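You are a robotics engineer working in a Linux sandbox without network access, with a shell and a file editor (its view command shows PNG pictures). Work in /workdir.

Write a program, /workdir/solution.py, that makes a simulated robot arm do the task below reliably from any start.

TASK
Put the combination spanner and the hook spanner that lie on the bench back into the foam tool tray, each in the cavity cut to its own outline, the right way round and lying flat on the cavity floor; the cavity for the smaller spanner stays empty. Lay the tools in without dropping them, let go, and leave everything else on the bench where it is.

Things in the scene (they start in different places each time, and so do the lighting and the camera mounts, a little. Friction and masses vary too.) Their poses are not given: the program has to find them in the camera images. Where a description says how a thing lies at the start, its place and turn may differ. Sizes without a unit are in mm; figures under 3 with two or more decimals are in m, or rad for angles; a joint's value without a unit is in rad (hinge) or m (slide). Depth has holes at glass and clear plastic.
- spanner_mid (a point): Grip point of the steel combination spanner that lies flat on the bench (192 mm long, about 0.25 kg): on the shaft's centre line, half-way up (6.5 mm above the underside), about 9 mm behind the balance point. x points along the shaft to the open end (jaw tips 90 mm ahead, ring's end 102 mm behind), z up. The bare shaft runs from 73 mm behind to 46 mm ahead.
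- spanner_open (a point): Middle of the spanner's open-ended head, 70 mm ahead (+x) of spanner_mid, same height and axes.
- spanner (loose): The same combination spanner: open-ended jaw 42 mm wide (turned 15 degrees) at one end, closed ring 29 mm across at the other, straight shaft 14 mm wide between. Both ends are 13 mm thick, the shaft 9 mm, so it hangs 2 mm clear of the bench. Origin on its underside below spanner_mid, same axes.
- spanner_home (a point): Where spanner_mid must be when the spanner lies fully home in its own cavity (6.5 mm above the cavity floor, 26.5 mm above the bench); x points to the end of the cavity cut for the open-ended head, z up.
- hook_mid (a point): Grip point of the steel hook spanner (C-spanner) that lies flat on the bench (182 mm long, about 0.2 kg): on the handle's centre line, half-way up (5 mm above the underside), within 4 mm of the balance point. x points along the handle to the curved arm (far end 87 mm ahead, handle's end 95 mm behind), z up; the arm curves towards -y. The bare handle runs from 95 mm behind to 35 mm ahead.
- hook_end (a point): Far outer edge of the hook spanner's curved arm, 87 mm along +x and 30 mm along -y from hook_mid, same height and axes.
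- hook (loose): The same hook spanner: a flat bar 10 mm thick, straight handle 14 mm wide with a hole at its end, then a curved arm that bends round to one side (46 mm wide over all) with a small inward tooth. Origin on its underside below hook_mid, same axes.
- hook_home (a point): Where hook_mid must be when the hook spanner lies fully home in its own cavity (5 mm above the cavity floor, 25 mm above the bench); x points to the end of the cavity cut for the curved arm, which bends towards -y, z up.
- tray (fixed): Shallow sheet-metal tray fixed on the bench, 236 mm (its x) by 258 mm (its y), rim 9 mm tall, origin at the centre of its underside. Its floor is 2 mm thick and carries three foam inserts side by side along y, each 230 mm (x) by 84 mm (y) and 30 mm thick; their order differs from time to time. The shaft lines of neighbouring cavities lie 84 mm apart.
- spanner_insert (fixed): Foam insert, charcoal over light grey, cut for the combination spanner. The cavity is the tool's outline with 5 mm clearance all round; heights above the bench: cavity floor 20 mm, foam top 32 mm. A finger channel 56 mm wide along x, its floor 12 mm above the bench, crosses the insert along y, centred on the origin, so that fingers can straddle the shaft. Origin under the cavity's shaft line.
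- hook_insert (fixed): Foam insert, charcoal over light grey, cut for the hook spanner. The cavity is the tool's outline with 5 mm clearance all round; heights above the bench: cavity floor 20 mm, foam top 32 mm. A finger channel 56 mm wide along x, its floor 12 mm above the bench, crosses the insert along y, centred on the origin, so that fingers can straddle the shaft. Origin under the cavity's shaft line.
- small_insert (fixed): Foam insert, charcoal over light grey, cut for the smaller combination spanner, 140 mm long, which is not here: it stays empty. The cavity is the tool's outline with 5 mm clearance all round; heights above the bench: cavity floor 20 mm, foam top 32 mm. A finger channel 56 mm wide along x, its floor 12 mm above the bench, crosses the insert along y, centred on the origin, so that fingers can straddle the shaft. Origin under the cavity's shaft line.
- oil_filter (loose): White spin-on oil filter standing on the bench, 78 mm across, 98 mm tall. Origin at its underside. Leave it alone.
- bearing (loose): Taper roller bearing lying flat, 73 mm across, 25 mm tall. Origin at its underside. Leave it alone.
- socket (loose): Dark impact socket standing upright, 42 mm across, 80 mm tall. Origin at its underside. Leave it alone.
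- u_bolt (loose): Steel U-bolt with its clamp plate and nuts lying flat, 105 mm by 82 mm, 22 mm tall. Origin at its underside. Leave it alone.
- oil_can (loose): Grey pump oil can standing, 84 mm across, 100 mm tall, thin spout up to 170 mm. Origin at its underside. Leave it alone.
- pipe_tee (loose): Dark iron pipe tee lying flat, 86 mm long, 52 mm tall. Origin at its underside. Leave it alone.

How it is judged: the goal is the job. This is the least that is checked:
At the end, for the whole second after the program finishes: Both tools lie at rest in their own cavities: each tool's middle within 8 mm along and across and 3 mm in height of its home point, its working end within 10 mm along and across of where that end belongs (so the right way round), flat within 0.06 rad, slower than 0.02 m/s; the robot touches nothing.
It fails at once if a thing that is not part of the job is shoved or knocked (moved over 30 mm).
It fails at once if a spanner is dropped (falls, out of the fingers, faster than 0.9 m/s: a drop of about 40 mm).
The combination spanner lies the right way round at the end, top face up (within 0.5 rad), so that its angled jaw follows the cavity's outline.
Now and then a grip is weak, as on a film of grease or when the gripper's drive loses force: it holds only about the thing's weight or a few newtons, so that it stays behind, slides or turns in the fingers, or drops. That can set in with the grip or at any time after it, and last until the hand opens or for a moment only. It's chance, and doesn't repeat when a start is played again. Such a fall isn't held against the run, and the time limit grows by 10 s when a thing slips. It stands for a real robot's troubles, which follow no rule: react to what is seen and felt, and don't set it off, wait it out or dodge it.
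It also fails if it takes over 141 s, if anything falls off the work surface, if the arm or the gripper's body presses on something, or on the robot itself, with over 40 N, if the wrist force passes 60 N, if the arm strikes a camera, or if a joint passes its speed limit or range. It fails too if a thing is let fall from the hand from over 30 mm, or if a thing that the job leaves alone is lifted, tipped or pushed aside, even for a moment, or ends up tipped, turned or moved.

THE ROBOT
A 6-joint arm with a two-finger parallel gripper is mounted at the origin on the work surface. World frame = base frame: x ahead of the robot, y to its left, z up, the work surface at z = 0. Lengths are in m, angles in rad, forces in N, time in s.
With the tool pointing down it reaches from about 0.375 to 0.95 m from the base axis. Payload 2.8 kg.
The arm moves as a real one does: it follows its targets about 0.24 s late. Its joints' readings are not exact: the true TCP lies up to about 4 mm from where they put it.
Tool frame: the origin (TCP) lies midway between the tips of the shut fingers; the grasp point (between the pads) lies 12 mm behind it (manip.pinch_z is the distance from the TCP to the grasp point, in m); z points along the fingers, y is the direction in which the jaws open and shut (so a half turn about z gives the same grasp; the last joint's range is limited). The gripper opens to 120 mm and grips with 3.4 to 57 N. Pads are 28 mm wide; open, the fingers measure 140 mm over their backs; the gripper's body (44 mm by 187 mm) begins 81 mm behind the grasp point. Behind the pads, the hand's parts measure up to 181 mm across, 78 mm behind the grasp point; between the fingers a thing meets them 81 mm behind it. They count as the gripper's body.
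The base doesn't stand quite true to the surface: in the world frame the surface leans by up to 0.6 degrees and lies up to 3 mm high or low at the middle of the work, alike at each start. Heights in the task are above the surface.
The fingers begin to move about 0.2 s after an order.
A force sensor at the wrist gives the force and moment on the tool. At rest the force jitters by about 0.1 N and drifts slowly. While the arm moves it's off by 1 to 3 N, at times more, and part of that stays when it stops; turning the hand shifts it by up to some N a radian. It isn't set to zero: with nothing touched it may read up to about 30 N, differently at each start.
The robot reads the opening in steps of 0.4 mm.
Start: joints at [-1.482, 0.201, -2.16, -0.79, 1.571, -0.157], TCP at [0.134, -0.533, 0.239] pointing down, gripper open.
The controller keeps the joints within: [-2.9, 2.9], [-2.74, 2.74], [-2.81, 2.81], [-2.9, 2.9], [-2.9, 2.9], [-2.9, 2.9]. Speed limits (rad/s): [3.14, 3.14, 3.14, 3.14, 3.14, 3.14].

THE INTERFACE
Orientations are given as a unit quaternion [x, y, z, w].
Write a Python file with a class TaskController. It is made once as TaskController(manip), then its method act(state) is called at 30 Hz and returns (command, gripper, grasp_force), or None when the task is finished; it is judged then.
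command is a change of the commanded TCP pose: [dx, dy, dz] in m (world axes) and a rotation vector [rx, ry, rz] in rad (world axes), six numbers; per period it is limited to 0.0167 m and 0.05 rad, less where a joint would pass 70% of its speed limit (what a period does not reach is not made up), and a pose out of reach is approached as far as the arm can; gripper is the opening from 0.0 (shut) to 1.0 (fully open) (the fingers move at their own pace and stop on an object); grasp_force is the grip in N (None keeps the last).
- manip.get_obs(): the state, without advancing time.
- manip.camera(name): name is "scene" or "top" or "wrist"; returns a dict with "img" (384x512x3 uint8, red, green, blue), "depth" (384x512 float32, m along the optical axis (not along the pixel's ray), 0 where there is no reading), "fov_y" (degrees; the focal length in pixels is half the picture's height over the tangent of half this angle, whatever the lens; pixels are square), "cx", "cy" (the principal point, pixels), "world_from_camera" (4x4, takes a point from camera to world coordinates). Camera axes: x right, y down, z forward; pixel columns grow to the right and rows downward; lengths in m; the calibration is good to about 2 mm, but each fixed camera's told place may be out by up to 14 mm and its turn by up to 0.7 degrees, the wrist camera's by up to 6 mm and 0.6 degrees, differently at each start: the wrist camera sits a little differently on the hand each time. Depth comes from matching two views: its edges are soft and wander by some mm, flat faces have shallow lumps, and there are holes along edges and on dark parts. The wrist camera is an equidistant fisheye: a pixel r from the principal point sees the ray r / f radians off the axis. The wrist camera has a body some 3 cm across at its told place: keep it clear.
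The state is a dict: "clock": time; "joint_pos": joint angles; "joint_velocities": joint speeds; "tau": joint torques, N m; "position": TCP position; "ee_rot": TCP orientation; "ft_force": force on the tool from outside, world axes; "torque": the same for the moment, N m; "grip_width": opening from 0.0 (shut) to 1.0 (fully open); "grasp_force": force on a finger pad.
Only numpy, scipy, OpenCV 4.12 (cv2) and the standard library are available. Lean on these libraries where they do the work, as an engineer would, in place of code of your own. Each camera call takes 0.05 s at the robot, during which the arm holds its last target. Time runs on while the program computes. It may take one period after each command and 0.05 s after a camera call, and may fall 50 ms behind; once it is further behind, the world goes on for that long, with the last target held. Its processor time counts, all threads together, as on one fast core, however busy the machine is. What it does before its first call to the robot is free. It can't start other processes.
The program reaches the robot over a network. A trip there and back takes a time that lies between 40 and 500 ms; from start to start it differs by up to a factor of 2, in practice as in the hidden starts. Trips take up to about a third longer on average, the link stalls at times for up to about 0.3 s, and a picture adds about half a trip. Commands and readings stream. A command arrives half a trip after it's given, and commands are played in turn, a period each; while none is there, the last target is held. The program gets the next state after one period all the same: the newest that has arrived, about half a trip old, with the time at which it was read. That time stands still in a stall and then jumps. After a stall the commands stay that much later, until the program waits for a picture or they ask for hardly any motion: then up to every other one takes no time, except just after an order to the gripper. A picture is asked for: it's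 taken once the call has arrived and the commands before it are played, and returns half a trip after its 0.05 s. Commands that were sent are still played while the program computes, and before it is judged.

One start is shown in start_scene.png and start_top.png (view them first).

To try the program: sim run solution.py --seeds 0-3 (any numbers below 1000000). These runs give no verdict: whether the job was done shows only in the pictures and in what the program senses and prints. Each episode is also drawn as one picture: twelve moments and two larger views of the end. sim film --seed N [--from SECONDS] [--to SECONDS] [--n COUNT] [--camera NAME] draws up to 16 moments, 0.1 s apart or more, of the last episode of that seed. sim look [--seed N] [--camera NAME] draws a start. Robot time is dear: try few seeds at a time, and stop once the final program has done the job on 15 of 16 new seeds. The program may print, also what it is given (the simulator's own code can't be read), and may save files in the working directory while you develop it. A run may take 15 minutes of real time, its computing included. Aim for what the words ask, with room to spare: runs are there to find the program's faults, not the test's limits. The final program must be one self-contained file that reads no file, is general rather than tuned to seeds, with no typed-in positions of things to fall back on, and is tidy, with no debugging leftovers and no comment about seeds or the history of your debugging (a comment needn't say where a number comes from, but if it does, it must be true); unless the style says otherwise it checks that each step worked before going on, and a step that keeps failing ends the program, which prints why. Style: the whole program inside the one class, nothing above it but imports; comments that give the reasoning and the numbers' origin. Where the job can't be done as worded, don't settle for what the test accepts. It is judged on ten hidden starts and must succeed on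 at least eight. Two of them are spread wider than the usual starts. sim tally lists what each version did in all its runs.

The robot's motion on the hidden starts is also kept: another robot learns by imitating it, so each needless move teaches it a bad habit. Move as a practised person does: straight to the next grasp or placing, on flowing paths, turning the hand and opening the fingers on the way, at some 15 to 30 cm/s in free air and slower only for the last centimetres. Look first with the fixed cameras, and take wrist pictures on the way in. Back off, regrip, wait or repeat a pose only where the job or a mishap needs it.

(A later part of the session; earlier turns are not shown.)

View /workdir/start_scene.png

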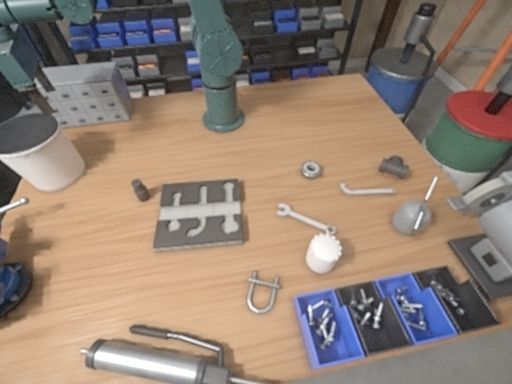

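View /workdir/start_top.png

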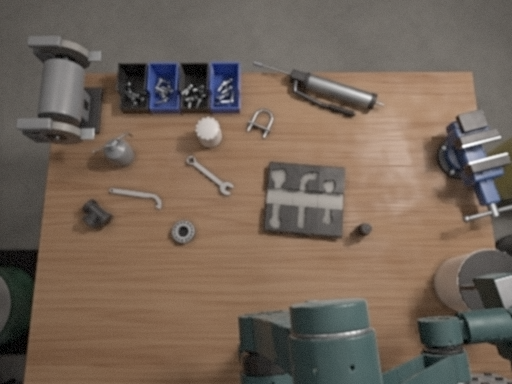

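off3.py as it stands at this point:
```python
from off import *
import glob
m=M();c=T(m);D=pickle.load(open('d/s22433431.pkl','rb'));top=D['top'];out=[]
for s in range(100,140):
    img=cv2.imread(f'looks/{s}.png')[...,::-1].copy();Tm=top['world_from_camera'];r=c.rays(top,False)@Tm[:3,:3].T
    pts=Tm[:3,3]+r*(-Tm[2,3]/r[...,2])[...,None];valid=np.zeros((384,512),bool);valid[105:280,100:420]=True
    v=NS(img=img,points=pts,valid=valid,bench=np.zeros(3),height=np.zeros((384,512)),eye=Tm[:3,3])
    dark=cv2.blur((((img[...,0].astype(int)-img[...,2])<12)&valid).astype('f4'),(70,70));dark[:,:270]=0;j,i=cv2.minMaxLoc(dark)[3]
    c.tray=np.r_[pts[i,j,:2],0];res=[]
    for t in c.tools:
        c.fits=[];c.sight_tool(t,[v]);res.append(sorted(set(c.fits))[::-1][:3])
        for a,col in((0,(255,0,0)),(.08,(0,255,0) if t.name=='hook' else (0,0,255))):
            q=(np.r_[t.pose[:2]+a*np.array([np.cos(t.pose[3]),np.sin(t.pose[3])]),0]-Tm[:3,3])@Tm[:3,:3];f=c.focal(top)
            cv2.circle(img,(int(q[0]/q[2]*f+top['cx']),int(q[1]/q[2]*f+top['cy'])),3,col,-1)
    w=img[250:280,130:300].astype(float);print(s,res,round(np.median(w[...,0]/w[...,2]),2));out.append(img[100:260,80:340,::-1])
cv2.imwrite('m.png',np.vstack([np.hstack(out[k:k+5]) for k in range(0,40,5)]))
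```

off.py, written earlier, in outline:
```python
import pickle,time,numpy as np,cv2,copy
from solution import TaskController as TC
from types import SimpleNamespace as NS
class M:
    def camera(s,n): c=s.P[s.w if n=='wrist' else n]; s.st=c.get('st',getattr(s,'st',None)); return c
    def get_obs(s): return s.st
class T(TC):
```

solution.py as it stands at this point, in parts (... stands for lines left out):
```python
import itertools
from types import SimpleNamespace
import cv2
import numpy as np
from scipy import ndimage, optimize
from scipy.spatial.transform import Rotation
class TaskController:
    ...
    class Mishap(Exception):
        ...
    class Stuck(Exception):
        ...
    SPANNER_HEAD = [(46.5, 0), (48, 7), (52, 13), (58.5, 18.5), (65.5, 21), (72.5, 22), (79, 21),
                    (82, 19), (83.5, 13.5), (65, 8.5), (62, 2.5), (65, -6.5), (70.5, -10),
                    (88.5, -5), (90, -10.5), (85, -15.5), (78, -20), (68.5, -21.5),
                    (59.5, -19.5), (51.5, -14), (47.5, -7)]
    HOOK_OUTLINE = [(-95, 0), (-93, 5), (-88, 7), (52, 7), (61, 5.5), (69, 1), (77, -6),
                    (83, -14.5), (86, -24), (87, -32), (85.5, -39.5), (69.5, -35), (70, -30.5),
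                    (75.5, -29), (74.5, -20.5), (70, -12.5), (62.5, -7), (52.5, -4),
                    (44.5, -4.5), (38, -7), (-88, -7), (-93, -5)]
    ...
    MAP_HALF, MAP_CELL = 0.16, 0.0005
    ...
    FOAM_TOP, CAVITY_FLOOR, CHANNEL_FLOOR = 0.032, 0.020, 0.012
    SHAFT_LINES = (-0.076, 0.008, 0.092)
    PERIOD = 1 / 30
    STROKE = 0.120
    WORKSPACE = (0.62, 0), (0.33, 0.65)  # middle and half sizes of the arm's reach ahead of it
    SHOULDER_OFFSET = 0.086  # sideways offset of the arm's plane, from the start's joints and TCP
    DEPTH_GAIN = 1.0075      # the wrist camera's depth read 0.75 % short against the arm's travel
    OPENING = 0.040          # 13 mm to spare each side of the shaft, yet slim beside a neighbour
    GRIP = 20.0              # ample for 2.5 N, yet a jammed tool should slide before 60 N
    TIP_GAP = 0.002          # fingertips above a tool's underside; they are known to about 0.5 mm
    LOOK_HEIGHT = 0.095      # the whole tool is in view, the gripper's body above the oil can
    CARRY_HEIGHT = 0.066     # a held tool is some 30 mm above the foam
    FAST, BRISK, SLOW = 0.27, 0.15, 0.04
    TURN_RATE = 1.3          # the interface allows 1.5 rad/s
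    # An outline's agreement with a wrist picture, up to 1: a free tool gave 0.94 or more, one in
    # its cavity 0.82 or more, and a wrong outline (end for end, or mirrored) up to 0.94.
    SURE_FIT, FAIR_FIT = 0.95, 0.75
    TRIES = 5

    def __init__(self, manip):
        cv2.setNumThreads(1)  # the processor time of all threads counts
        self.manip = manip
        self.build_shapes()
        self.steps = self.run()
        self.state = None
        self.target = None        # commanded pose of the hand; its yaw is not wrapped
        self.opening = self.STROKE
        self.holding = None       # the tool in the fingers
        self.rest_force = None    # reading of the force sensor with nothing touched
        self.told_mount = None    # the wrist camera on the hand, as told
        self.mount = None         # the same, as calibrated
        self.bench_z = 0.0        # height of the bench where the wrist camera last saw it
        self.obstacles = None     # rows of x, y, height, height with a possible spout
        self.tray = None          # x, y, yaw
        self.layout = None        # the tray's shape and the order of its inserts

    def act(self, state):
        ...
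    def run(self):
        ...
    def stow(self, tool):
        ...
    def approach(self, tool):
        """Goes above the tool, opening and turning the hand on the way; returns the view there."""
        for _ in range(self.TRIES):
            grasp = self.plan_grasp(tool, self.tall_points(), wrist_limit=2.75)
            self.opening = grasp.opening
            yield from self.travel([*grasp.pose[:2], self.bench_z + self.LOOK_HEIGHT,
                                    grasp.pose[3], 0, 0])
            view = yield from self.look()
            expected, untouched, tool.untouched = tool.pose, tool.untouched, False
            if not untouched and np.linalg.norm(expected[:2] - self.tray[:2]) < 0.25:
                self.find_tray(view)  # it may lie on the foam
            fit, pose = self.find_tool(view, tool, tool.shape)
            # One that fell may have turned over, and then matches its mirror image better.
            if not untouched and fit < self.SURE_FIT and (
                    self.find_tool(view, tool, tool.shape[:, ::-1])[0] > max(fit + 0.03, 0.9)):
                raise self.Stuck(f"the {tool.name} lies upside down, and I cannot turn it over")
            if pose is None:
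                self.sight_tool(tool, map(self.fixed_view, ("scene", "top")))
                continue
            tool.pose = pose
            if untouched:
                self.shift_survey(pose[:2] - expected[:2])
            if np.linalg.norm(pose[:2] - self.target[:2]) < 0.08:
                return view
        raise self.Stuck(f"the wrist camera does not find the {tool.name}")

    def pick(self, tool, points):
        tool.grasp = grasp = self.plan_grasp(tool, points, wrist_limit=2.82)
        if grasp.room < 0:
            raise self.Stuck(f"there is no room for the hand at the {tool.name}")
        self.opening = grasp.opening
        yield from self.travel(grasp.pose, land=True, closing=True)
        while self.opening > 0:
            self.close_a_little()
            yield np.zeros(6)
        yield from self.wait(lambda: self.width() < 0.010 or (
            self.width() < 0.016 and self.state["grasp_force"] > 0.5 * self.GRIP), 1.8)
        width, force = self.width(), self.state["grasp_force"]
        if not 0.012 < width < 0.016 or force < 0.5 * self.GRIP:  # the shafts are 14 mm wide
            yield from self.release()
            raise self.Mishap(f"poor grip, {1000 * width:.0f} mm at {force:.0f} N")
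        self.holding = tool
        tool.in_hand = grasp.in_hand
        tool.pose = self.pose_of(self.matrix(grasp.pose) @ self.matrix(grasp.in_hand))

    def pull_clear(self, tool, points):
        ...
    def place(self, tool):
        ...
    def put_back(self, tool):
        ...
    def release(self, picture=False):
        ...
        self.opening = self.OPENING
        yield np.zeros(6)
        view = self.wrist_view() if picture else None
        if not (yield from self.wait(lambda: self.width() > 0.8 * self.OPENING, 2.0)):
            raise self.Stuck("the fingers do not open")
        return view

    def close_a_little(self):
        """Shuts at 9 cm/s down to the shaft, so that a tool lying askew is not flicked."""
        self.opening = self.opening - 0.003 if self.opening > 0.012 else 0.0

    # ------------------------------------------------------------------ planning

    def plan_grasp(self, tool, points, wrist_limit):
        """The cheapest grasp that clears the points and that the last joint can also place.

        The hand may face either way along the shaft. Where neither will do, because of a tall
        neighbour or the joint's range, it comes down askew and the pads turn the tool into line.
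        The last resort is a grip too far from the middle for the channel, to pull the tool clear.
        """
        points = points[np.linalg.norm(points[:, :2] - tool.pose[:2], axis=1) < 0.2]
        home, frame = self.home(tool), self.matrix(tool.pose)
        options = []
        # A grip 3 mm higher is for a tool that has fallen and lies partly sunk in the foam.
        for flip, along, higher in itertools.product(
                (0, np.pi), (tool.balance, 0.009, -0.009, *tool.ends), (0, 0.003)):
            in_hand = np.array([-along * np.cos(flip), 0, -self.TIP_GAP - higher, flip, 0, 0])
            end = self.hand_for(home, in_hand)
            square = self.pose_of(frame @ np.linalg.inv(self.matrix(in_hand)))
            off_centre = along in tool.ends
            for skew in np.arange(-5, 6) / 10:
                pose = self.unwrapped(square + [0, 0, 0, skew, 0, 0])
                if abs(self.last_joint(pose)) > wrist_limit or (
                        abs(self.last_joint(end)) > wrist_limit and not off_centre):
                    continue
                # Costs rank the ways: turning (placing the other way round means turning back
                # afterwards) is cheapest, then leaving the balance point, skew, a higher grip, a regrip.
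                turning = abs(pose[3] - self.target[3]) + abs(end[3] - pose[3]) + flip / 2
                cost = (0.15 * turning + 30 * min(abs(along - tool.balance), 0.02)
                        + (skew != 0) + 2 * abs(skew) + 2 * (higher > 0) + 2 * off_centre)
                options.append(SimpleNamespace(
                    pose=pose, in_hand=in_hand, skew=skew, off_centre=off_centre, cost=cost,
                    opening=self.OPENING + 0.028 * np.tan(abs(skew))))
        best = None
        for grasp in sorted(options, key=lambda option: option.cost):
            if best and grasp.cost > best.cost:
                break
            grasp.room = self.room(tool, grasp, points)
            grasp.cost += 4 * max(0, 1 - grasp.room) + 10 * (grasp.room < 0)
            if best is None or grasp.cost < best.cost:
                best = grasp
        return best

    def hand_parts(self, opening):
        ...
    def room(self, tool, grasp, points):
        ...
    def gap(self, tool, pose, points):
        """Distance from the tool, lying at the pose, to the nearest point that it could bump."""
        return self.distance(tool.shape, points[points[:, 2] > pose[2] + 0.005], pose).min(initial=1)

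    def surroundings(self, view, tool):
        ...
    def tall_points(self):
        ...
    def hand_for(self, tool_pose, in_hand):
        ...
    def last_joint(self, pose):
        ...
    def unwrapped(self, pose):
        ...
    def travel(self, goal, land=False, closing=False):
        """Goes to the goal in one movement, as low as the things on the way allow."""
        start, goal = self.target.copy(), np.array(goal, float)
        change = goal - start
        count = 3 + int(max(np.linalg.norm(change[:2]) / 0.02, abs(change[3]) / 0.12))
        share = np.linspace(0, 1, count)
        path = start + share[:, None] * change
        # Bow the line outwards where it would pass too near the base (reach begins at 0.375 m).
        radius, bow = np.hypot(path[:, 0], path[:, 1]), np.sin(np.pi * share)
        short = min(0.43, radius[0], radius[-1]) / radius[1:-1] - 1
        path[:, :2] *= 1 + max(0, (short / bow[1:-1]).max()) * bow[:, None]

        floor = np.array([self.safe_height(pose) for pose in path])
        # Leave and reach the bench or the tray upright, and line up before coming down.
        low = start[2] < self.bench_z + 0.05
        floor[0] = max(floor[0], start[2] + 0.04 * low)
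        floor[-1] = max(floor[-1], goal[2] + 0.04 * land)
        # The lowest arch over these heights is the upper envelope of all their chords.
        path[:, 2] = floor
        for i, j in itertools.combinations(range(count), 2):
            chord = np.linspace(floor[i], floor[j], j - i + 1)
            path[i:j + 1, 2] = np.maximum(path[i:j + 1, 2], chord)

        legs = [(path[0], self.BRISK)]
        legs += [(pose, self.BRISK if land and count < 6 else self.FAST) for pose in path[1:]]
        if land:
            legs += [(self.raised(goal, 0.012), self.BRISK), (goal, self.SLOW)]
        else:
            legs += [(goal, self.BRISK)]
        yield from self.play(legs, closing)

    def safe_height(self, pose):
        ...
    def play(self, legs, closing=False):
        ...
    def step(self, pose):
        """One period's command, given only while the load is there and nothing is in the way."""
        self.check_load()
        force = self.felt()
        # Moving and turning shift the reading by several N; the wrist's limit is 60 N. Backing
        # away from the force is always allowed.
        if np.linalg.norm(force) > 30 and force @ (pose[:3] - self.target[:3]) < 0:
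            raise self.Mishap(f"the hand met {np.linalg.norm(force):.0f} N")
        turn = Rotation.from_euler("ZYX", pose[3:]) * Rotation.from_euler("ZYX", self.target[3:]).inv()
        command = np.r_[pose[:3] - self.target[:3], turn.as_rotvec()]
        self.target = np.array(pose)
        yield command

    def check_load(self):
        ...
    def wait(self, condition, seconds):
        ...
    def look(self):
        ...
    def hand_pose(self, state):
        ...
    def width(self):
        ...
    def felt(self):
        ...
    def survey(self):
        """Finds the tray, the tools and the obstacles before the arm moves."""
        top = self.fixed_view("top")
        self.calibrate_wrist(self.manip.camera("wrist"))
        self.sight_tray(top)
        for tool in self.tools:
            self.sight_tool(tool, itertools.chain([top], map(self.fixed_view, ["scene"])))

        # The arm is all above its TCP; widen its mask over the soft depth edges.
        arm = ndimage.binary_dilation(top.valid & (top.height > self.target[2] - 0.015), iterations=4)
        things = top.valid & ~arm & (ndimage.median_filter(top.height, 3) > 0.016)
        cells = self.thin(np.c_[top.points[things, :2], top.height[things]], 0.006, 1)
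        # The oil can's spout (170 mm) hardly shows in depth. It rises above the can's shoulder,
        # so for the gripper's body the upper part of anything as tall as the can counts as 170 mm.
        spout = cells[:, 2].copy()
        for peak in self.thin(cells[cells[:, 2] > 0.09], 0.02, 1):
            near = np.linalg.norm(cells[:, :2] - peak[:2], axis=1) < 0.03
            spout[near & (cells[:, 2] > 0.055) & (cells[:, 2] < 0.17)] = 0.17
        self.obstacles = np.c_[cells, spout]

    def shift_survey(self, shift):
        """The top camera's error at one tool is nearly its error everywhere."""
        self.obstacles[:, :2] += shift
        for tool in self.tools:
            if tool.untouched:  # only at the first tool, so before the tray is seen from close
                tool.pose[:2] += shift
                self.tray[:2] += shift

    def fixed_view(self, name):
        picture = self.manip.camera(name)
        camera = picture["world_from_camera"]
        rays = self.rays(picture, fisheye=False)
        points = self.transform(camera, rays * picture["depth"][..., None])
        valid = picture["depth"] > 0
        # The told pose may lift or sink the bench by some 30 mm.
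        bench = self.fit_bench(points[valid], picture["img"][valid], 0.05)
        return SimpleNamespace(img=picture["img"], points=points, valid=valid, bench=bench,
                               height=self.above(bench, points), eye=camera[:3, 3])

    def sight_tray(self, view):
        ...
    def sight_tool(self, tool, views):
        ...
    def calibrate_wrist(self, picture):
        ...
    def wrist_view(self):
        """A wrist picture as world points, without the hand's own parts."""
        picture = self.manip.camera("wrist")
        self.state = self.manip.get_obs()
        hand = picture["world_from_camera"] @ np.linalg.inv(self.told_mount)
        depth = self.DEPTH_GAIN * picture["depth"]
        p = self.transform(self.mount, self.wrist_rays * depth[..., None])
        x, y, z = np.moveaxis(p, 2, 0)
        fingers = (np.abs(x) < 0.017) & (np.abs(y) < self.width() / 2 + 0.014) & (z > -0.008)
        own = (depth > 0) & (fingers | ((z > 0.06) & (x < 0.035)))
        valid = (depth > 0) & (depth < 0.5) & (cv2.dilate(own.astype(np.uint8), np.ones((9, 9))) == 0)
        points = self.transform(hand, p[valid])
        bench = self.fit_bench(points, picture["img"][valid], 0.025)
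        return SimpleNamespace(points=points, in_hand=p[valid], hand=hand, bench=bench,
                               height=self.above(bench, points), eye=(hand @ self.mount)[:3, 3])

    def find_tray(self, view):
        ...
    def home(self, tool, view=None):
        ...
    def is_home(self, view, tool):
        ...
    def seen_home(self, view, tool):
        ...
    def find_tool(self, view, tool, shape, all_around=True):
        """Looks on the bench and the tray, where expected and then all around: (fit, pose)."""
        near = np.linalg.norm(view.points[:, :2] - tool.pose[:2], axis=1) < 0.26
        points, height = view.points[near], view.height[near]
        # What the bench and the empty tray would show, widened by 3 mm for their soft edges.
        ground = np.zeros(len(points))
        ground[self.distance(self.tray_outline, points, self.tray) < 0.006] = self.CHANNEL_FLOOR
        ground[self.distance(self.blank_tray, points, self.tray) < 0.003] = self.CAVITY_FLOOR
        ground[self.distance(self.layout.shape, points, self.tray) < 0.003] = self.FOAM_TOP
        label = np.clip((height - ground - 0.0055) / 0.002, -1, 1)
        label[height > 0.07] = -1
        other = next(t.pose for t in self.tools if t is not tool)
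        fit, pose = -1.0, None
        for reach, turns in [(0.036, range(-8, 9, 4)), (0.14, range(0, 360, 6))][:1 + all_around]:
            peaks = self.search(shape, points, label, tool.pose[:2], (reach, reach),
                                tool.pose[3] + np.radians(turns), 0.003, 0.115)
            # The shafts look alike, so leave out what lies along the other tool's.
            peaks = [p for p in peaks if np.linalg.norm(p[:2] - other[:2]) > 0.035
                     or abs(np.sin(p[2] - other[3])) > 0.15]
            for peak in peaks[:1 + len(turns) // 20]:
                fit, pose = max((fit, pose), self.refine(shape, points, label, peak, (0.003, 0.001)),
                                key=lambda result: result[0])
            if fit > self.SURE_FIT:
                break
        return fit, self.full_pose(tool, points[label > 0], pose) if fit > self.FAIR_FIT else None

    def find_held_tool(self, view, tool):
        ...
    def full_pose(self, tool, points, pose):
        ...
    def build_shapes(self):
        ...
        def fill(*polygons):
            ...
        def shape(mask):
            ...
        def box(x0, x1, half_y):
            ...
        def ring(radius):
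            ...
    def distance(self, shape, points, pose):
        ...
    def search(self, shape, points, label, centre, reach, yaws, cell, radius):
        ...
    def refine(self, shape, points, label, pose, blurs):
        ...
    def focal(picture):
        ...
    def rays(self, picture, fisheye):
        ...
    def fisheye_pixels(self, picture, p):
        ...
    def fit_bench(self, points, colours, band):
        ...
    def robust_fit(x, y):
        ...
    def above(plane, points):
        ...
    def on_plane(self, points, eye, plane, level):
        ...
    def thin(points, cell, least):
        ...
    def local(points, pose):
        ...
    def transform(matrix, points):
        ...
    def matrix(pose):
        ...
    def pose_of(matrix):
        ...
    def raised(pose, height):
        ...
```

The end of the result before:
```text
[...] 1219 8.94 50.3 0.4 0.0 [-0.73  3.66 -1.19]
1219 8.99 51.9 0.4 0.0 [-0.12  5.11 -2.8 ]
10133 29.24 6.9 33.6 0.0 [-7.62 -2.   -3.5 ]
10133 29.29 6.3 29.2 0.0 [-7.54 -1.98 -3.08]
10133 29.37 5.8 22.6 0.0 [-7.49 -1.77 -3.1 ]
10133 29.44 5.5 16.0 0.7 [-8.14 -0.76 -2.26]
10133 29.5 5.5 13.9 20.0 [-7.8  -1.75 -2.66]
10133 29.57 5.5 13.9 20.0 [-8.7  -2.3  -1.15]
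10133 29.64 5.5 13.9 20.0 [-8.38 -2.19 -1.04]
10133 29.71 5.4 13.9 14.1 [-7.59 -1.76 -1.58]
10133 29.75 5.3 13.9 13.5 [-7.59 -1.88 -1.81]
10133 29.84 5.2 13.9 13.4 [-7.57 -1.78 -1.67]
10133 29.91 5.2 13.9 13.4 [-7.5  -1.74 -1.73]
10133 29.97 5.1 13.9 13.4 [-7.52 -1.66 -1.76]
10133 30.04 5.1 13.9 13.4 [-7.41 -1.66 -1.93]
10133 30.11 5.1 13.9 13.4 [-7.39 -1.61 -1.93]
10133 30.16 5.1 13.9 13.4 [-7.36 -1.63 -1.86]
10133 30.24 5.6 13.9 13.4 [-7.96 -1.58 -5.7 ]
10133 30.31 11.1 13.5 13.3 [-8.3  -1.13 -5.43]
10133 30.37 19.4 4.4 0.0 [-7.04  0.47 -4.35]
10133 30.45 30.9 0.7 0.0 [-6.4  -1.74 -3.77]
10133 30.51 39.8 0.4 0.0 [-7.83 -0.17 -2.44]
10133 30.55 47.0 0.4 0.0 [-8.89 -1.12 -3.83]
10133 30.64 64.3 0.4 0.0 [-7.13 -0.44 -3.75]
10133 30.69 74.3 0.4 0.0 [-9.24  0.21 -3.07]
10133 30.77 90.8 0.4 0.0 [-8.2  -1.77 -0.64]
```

```bash
cd /workdir; python3 - <<'E'
exec(open('ed.py').read())
rep('''        # Leave and reach the bench or the tray upright''','''        if closing:  # the way down to a grasp has been checked from close, to finer margins
            floor = np.minimum(floor, start[2])
        # Leave and reach the bench or the tray upright''')
rep('''            if untouched:
                self.shift_survey(pose[:2] - expected[:2])
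''','''            if untouched and self.other(tool).untouched:
                # The top camera's error at the first tool is nearly its error everywhere.
                for place in (self.obstacles, self.tray, self.other(tool).pose):
                    place[..., :2] += pose[:2] - expected[:2]
''')
between("    def shift_survey","    def fixed_view","")
rep("other = next(t.pose for t in self.tools if t is not tool)","other = self.other(tool).pose")
rep('''    def close_a_little(self):''','''    def other(self, tool):
        return next(t for t in self.tools if t is not tool)

    def close_a_little(self):''')
rep('''is cheapest, then leaving the balance point, skew, a higher grip, a regrip.''','''is cheapest, then leaving the balance point, skew, a higher grip
                # and a regrip.''')
rep('''        return self.distance(tool.shape, points[points[:, 2] > pose[2] + 0.005], pose).min(initial=1)''','''        beside = points[points[:, 2] > pose[2] + 0.005]
        return self.distance(tool.shape, beside, pose).min(initial=1)''')
rep('''        turn = Rotation.from_euler("ZYX", pose[3:]) * Rotation.from_euler("ZYX", self.target[3:]).inv()
        command = np.r_[pose[:3] - self.target[:3], turn.as_rotvec()]''','''        new, old = Rotation.from_euler("ZYX", [pose[3:], self.target[3:]])
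        command = np.r_[pose[:3] - self.target[:3], (new * old.inv()).as_rotvec()]''')
rep('''        arm = ndimage.binary_dilation(top.valid & (top.height > self.target[2] - 0.015), iterations=4)
''','''        arm = top.valid & (top.height > self.target[2] - 0.015)
        arm = ndimage.binary_dilation(arm, iterations=4)
''')
rep('''        valid = (depth > 0) & (depth < 0.5) & (cv2.dilate(own.astype(np.uint8), np.ones((9, 9))) == 0)
''','''        own = cv2.dilate(own.astype(np.uint8), np.ones((9, 9))) > 0  # with their soft edges
        valid = (depth > 0) & (depth < 0.5) & ~own
''')
rep('''                fit, pose = max((fit, pose), self.refine(shape, points, label, peak, (0.003, 0.001)),
                                key=lambda result: result[0])
''','''                result = self.refine(shape, points, label, peak, (0.003, 0.001))
                if result[0] > fit:
                    fit, pose = result
''')
rep('''        self.told_mount = None ''','''        self.wrist_rays = None    # each wrist pixel's ray
        self.told_mount = None ''')
rep('''    FAST, BRISK, SLOW = 0.27, 0.15, 0.04
''','''    FAST, BRISK, SLOW = 0.27, 0.15, 0.04  # in free air, up and down, the last centimetre
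''')
rep('''        tool.grasp = grasp = self.plan_grasp(tool, points, wrist_limit=2.82)''','''        # The joint's limit is 2.9 rad; the rough plan kept more in hand, so it stays valid here.
        tool.grasp = grasp = self.plan_grasp(tool, points, wrist_limit=2.82)''')
save()
E
cat >> off3.py <<'E'
E
python3 - <<'E'
s=open('/workdir/off3.py').read()
s=s.replace("    w=img[250","    c.layout=c.layouts[0];c.target=np.array([.13,-.53,.23,-1.3,0,0])\n    print('Q',s,[round(c.last_joint(c.unwrapped(t.pose)),2) for t in c.tools],round(c.last_joint(np.r_[c.tray[:2],0,0,0,0]),2))\n    w=img[250")
open('/workdir/off3.py','w').write(s)
E
python3 off3.py | grep Q | awk '{print}' | grep -E "2\.[89]|3\.[01]"; sed -n 472,700p solution.py
```

```text
Q 107 [np.float64(2.17), np.float64(-2.89)] -0.67
Q 109 [np.float64(-3.14), np.float64(0.09)] -0.39
Q 111 [np.float64(3.11), np.float64(2.93)] -0.72
Q 113 [np.float64(-0.72), np.float64(2.88)] -0.82
Q 121 [np.float64(-1.41), np.float64(-3.02)] -0.76
Q 124 [np.float64(-1.34), np.float64(3.11)] -0.75
Q 125 [np.float64(-3.07), np.float64(-1.72)] -0.75
Q 126 [np.float64(-2.84), np.float64(0.11)] -0.64
Q 133 [np.float64(-3.13), np.float64(0.94)] -0.44
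Q 138 [np.float64(-0.52), np.float64(2.98)] -0.51
        return self.state["grip_width"] * self.STROKE

    def felt(self):
        return self.state["ft_force"] - self.rest_force

    # ------------------------------------------------------------------ the fixed cameras

    def survey(self):
        """Finds the tray, the tools and the obstacles before the arm moves."""
        top = self.fixed_view("top")
        self.calibrate_wrist(self.manip.camera("wrist"))
        self.sight_tray(top)
        for tool in self.tools:
            self.sight_tool(tool, itertools.chain([top], map(self.fixed_view, ["scene"])))

        # The arm is all above its TCP; widen its mask over the soft depth edges.
        arm = top.valid & (top.height > self.target[2] - 0.015)
        arm = ndimage.binary_dilation(arm, iterations=4)
        things = top.valid & ~arm & (ndimage.median_filter(top.height, 3) > 0.016)
        cells = self.thin(np.c_[top.points[things, :2], top.height[things]], 0.006, 1)
        # The oil can's spout (170 mm) hardly shows in depth. It rises above the can's shoulder,
        # so for the gripper's body the upper part of anything as tall as the can counts as 170 mm.
        spout = cells[:, 2].copy()
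        for peak in self.thin(cells[cells[:, 2] > 0.09], 0.02, 1):
            near = np.linalg.norm(cells[:, :2] - peak[:2], axis=1) < 0.03
            spout[near & (cells[:, 2] > 0.055) & (cells[:, 2] < 0.17)] = 0.17
        self.obstacles = np.c_[cells, spout]

    def fixed_view(self, name):
        picture = self.manip.camera(name)
        camera = picture["world_from_camera"]
        rays = self.rays(picture, fisheye=False)
        points = self.transform(camera, rays * picture["depth"][..., None])
        valid = picture["depth"] > 0
        # The told pose may lift or sink the bench by some 30 mm.
        bench = self.fit_bench(points[valid], picture["img"][valid], 0.05)
        return SimpleNamespace(img=picture["img"], points=points, valid=valid, bench=bench,
                               height=self.above(bench, points), eye=camera[:3, 3])

    def sight_tray(self, view):
        """Finds the foam by its height (glare can hide its colour), then the inserts' order."""
        seen = view.valid & (view.height > -0.02)
        height = view.height[seen]
        xy = self.on_plane(view.points[seen], view.eye, view.bench, self.FOAM_TOP)
        label = np.where(height < 0.045, np.clip((height - 0.025) / 0.006, -1, 1), -1)
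        pose = self.search(self.blank_tray, xy, label, *self.WORKSPACE,
                           np.radians(np.arange(-90, 90, 5)), 0.008, 0.18)[0]
        near = np.linalg.norm(xy - pose[:2], axis=1) < 0.2
        xy, label = xy[near], label[near]
        _, pose = self.refine(self.blank_tray, xy, label, pose, (0.005, 0.003))
        self.layout, pose = max(
            itertools.product(self.layouts, (pose, pose + [0, 0, np.pi])),
            key=lambda way: label @ np.tanh(-self.distance(way[0].shape, xy, way[1]) / 0.003))
        fit, self.tray = self.refine(self.layout.shape, xy, label, pose, (0.003,))
        if fit < 0.4:
            raise self.Stuck("the top camera does not find the tray")

    def sight_tool(self, tool, views):
        """Finds a tool on the bench by colour, in the first view that shows it."""
        for view in views:
            # Steel is greyer than the wood around it and no darker; it lies under 20 mm.
            img = view.img.astype(np.float32) + 1
            wood = cv2.medianBlur(view.img, 21).astype(np.float32) + 1
            tint, wood_tint = ((c[..., 0] - c[..., 2]) / c.sum(axis=2) for c in (img, wood))
            label = np.clip(2 - 3.3 * tint / np.maximum(wood_tint, 0.03), -1, 1)
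            label[(img[..., 2] < wood[..., 2]) | (np.abs(view.height - 0.003) > 0.017)] = -1
            xy = self.on_plane(view.points[view.valid], view.eye, view.bench, 0.008)
            label = label[view.valid]
            label[self.distance(self.tray_outline, xy, self.tray) < 0] = -1
            peaks = self.search(tool.shape, xy, label, *self.WORKSPACE,
                                np.radians(np.arange(0, 360, 6)), 0.004, 0.115)
            fit, pose = max((self.refine(tool.shape, xy, label, peak, (0.003,))
                             for peak in peaks[:5]), key=lambda result: result[0])
            if fit > 0.6:  # the tools gave 0.63 to 0.89
                tool.pose = np.array([*pose[:2], self.bench_z, pose[2], 0, 0])
                return
        raise self.Stuck(f"the fixed cameras do not find the {tool.name}")

    # ------------------------------------------------------------------ the wrist camera

    def calibrate_wrist(self, picture):
        """Shifts the camera's told place until it sees the open fingers where they are."""
        self.wrist_rays = self.rays(picture, fisheye=True)
        hand = self.matrix(self.hand_pose(self.manip.get_obs()))
        self.told_mount = mount = np.linalg.inv(hand) @ picture["world_from_camera"]
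        valid = picture["depth"] > 0
        p = self.transform(mount, self.wrist_rays[valid]
                           * self.DEPTH_GAIN * picture["depth"][valid, None])
        errors = []
        for side in (-1, 1):
            out = side * p[:, 1] - self.width() / 2
            finger = p[(np.abs(p[:, 0]) < 0.022) & (np.abs(out - 0.005) < 0.012)
                       & (p[:, 2] > 0.01) & (p[:, 2] < 0.06)]
            if len(finger) < 200:
                raise self.Stuck("the wrist camera does not see the fingers")
            # The front face, 14 mm ahead of the TCP, gives x; the pad gives y.
            front = finger[finger[:, 0] > np.percentile(finger[:, 0], 85) - 0.0008]
            x, y = np.median(front[:, :2], axis=0)
            pad = finger[(finger[:, 0] < x - 0.006) & (finger[:, 2] < 0.02)]
            # Depth edges wander, so z comes from the colour picture: run down the front face
            # to where the dark finger ends. Touches on the bench lay 0.5 mm beyond that edge.
            z, across = np.meshgrid(np.arange(0.012, -0.012, -0.0001),
                                    y + np.linspace(-0.0015, 0.0015, 7), indexing="ij")
            strip = self.transform(np.linalg.inv(mount), np.dstack([np.full_like(z, x), across, z]))
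            red = cv2.remap(picture["img"][..., 0].astype(np.float32),
                            self.fisheye_pixels(picture, strip), None, cv2.INTER_LINEAR)
            edge = np.argmax(ndimage.gaussian_filter1d(red.mean(axis=1), 8, order=1))
            errors.append([x - 0.014, np.median(pad[:, 1]), z[edge, 0] - 0.0005])
        if not np.abs(np.subtract(*errors)[[0, 2]]).max() < 0.004:
            raise self.Stuck("the two fingers give different places for the wrist camera")
        self.mount = self.matrix([*-np.mean(errors, axis=0), 0, 0, 0]) @ mount

    def wrist_view(self):
        """A wrist picture as world points, without the hand's own parts."""
        picture = self.manip.camera("wrist")
        self.state = self.manip.get_obs()
        hand = picture["world_from_camera"] @ np.linalg.inv(self.told_mount)
        depth = self.DEPTH_GAIN * picture["depth"]
        p = self.transform(self.mount, self.wrist_rays * depth[..., None])
        x, y, z = np.moveaxis(p, 2, 0)
        fingers = (np.abs(x) < 0.017) & (np.abs(y) < self.width() / 2 + 0.014) & (z > -0.008)
        own = (depth > 0) & (fingers | ((z > 0.06) & (x < 0.035)))
        own = cv2.dilate(own.astype(np.uint8), np.ones((9, 9))) > 0  # with their soft edges
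        valid = (depth > 0) & (depth < 0.5) & ~own
        points = self.transform(hand, p[valid])
        bench = self.fit_bench(points, picture["img"][valid], 0.025)
        return SimpleNamespace(points=points, in_hand=p[valid], hand=hand, bench=bench,
                               height=self.above(bench, points), eye=(hand @ self.mount)[:3, 3])

    def find_tray(self, view):
        """Refits the tray; whatever stands above the foam only hides it."""
        seen = ((view.height < self.FOAM_TOP + 0.004)
                & (self.distance(self.tray_outline, view.points, self.tray) < 0.05))
        xy = self.on_plane(view.points[seen], view.eye, view.bench, self.FOAM_TOP)
        label = np.clip((view.height[seen] - 0.027) / 0.002, -1, 1)
        pose = self.search(self.layout.shape, xy, label, self.tray[:2], (0.036, 0.036),
                           self.tray[2] + np.radians([-3, 0, 3]), 0.004, 0.18)[0]
        fit, pose = self.refine(self.layout.shape, xy, label, pose, (0.003, 0.001))
        if fit > 0.6:  # a tool in its cavity counts against the fit
            self.tray = pose
        elif self.holding:
            raise self.Mishap("the wrist camera does not find the tray")

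    def home(self, tool, view=None):
        """The tool's pose in its cavity; with a view, its height and slope are measured there."""
        line = self.SHAFT_LINES[self.layout.order.index(tool.name)]
        x, y, yaw = self.tray
        pose = np.array([x - line * np.sin(yaw), y + line * np.cos(yaw),
                         self.bench_z + self.CAVITY_FLOOR, yaw, 0, 0])
        if view:
            pose[2] = view.bench @ [*pose[:2], 1] + self.CAVITY_FLOOR
            pose[4] = -view.bench[:2] @ [np.cos(yaw), np.sin(yaw)]
        return pose

    def is_home(self, view, tool):
        """Whether the tool lies well inside the task's limits, with no part up on the foam."""
        x, y, z, yaw, pitch, _ = self.pose_of(
            np.linalg.inv(self.matrix(self.home(tool, view))) @ self.matrix(tool.pose))
        end = y + 0.09 * yaw
        if np.any(np.abs([x, y, end, z, pitch]) > [0.006, 0.006, 0.008, 0.0025, 0.04]):
            return False
        face = view.height[self.distance(tool.shape, view.points, tool.pose) < -0.002]
        return np.percentile(face, 95) < self.CAVITY_FLOOR + tool.head_top + 0.003

    def seen_home(self, view, tool):
        _, pose = self.find_tool(view, tool, tool.shape, all_around=False)
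        if pose is None:
            return False
        tool.pose = pose
        return self.is_home(view, tool)

    def find_tool(self, view, tool, shape, all_around=True):
        """Looks on the bench and the tray, where expected and then all around: (fit, pose)."""
        near = np.linalg.norm(view.points[:, :2] - tool.pose[:2], axis=1) < 0.26
        points, height = view.points[near], view.height[near]
        # What the bench and the empty tray would show, widened by 3 mm for their soft edges.
        ground = np.zeros(len(points))
        ground[self.distance(self.tray_outline, points, self.tray) < 0.006] = self.CHANNEL_FLOOR
        ground[self.distance(self.blank_tray, points, self.tray) < 0.003] = self.CAVITY_FLOOR
        ground[self.distance(self.layout.shape, points, self.tray) < 0.003] = self.FOAM_TOP
        label = np.clip((height - ground - 0.0055) / 0.002, -1, 1)
        label[height > 0.07] = -1
        other = self.other(tool).pose
        fit, pose = -1.0, None
        for reach, turns in [(0.036, range(-8, 9, 4)), (0.14, range(0, 360, 6))][:1 + all_around]:
            peaks = self.search(shape, points, label, tool.pose[:2], (reach, reach),
                                tool.pose[3] + np.radians(turns), 0.003, 0.115)
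            # The shafts look alike, so leave out what lies along the other tool's.
            peaks = [p for p in peaks if np.linalg.norm(p[:2] - other[:2]) > 0.035
                     or abs(np.sin(p[2] - other[3])) > 0.15]
            for peak in peaks[:1 + len(turns) // 20]:
                result = self.refine(shape, points, label, peak, (0.003, 0.001))
                if result[0] > fit:
                    fit, pose = result
            if fit > self.SURE_FIT:
                break
        return fit, self.full_pose(tool, points[label > 0], pose) if fit > self.FAIR_FIT else None

    def find_held_tool(self, view, tool):
        """Measures the tool's pose in the hand from the part that sticks out under the camera."""
        p = view.in_hand
        p = p[(p[:, 0] > 0.017) & (p[:, 0] < 0.15) & (np.abs(p[:, 1]) < 0.07)]
        shaft = p[(p[:, 0] < 0.04) & (np.abs(p[:, 1]) < 0.004) & (np.abs(p[:, 2] - 0.008) < 0.02)]
        if len(shaft) < 50:
            raise self.Mishap("it is not seen in the fingers")
        slope, level = self.robust_fit(shaft[:, :1], shaft[:, 2])
        plane = np.array([slope, 0, level])
        height = self.above(plane, p)
        p, height = p[height < 0.008], height[height < 0.008]
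        xy = self.on_plane(p, self.mount[:3, 3], plane, 0) * [np.hypot(1, slope), 1]
        label = np.clip((height + 0.010) / 0.003, -1, 1)
        pose = self.search(tool.shape, xy, label, (0, 0), (0.03, 0.006),
                           [tool.grasp.in_hand[3]], 0.002, 0.115)[0]
        fit, pose = self.refine(tool.shape, xy, label, pose, (0.002, 0.001))
        if fit < self.FAIR_FIT:
            raise self.Mishap("it sits oddly in the fingers")
        tool.in_hand = self.full_pose(tool, p[label > 0], pose)
        # The pads fix y and yaw better than the half of the tool that is in view does.
        tool.in_hand[[1, 3]] = 0, tool.grasp.in_hand[3]

    def full_pose(self, tool, points, pose):
        """Adds height and pitch, from the top face along the shaft's line, to x, y and yaw."""
        along, across = self.local(points, pose).T
        face = (self.distance(tool.shape, points, pose) < -0.003) & (np.abs(across) < 0.012)
        face &= along > -0.07  # the far end has a hole in it
        if face.sum() < 50:
            raise self.Mishap("too little of it is seen")
        head = (tool.head_top - tool.shaft_top) * (along[face] > 0.046)
        slope, top = self.robust_fit(along[face, None], points[face, 2] - head)
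```

```bash
cd /workdir; python3 - <<'E'
exec(open('ed.py').read())
rep("self.tray[:2]) < 0.25:","self.tray[:2]) < 0.19:")
save()
E
cat > lay.py <<'E'
from off import *
import glob
class M2:
    def camera(s,n): return s.top
m=M2();c=T(m)
for f in sorted(glob.glob('d/run*.pkl')+glob.glob('d/cal*.pkl')):
    L,P=pickle.load(open(f,'rb'));m.top=P['top'] if isinstance(P,dict) else P[0][1];c.fits=[];v=c.fixed_view('top');c.sight_tray(v)
    seen=v.valid&(v.height>-.02);h=v.height[seen];xy=c.on_plane(v.points[seen],v.eye,v.bench,.032);lab=np.where(h<.045,np.clip((h-.025)/.006,-1,1),-1)
    n=np.linalg.norm(xy-c.tray[:2],axis=1)<.2
    s=sorted([lab[n]@np.tanh(-c.distance(l.shape,xy[n],c.tray+[0,0,a])/.003) for l in c.layouts for a in(0,np.pi)])[::-1];print(f,c.fits,np.round(s[0]-np.array(s[1:4])))
E
python3 lay.py
cat > inj3.py <<'E'
    def hand_for(s,a,b):
        return super().hand_for(a,b)+[0,0,0,10*(b[3]>3),0,0]
E
python3 mkdev.py inj3.py; sim run dev.py --seeds 109
```

```text
d/cal10750.pkl [0.71, 0.75] [318. 326. 467.]
d/cal1219.pkl [0.7, 0.73] [309. 352. 466.]
d/cal6330.pkl [0.75, 0.74] [321. 334. 504.]
d/cal8849.pkl [0.73, 0.71] [295. 338. 515.]
d/run10133.pkl [0.69, 0.73] [280. 340. 478.]
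d/run10750.pkl [0.71, 0.75] [318. 326. 467.]
d/run1219.pkl [0.7, 0.73] [309. 352. 466.]
d/run1234.pkl [0.72, 0.74] [328. 391. 546.]
d/run1897.pkl [0.72, 0.72] [262. 295. 436.]
d/run4042.pkl [0.66, 0.7] [361. 393. 535.]
d/run4393.pkl [0.75, 0.75] [318. 437. 537.]
d/run4489.pkl [0.75, 0.74] [273. 298. 435.]
seed 109: ran (31.82 s, 0.77 s of it while the program computed)
  peaks (forces smoothed over 0.04 s; joint_speed as a share of its limit): {'wrist_N': 8.48, 'joint_speed': 0.53}
  printed:
    id 4640
      6.1 find hook  [1.0] moved [11.2 19.8] h 0.2 pitch -0.008
     11.0 tray [ 0.2 -1.3  2.4] [0.96]
     11.0 held [-3.8  0.  -1.9  0.  -1.1  0. ] [1.0]
     13.6 release, felt [-0.4  0.2  2.3]
     14.5 find hook  [1.0] HOME ERR [ 1.8 -0.8  0.3 -0.6  0.3 -0. ]
     14.5 grasp spanner flip 0 along -0.007 skew 0.5 room 2.0 q6 2.71
     18.4 find spanner  [0.97] moved [-3.1  3.1] h 0.1 pitch -0.004
     18.4 grasp spanner flip 0 along -0.007 skew 0.4 room 2.0 q6 2.81
     24.6 tray [-0.8 -0.6  1.7] [0.87]
     24.6 held [-6.6  0.  -2.2  0.  -2.5  0. ] [1.0]
     27.2 release, felt [-0.7  0.5  2.1]
     28.0 find spanner  [1.0] HOME ERR [ 1.5 -1.6  0.3 -0.7 -2.2 -0. ]
     30.0 tray [ 0.  -0.1 -1.7] [0.77]
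     30.0 find spanner  [0.98] HOME ERR [ 1.4 -1.7  0.3 -7.2 -1.  -0.1]
     30.0 find hook  [0.87] HOME ERR [ 2.4 -0.2  0.3 -1.7  1.2 -0. ]
    Done: both tools lie in their cavities.
seed 109 drawn, picture: /workdir/pics/film_16_109.png
1 run
```

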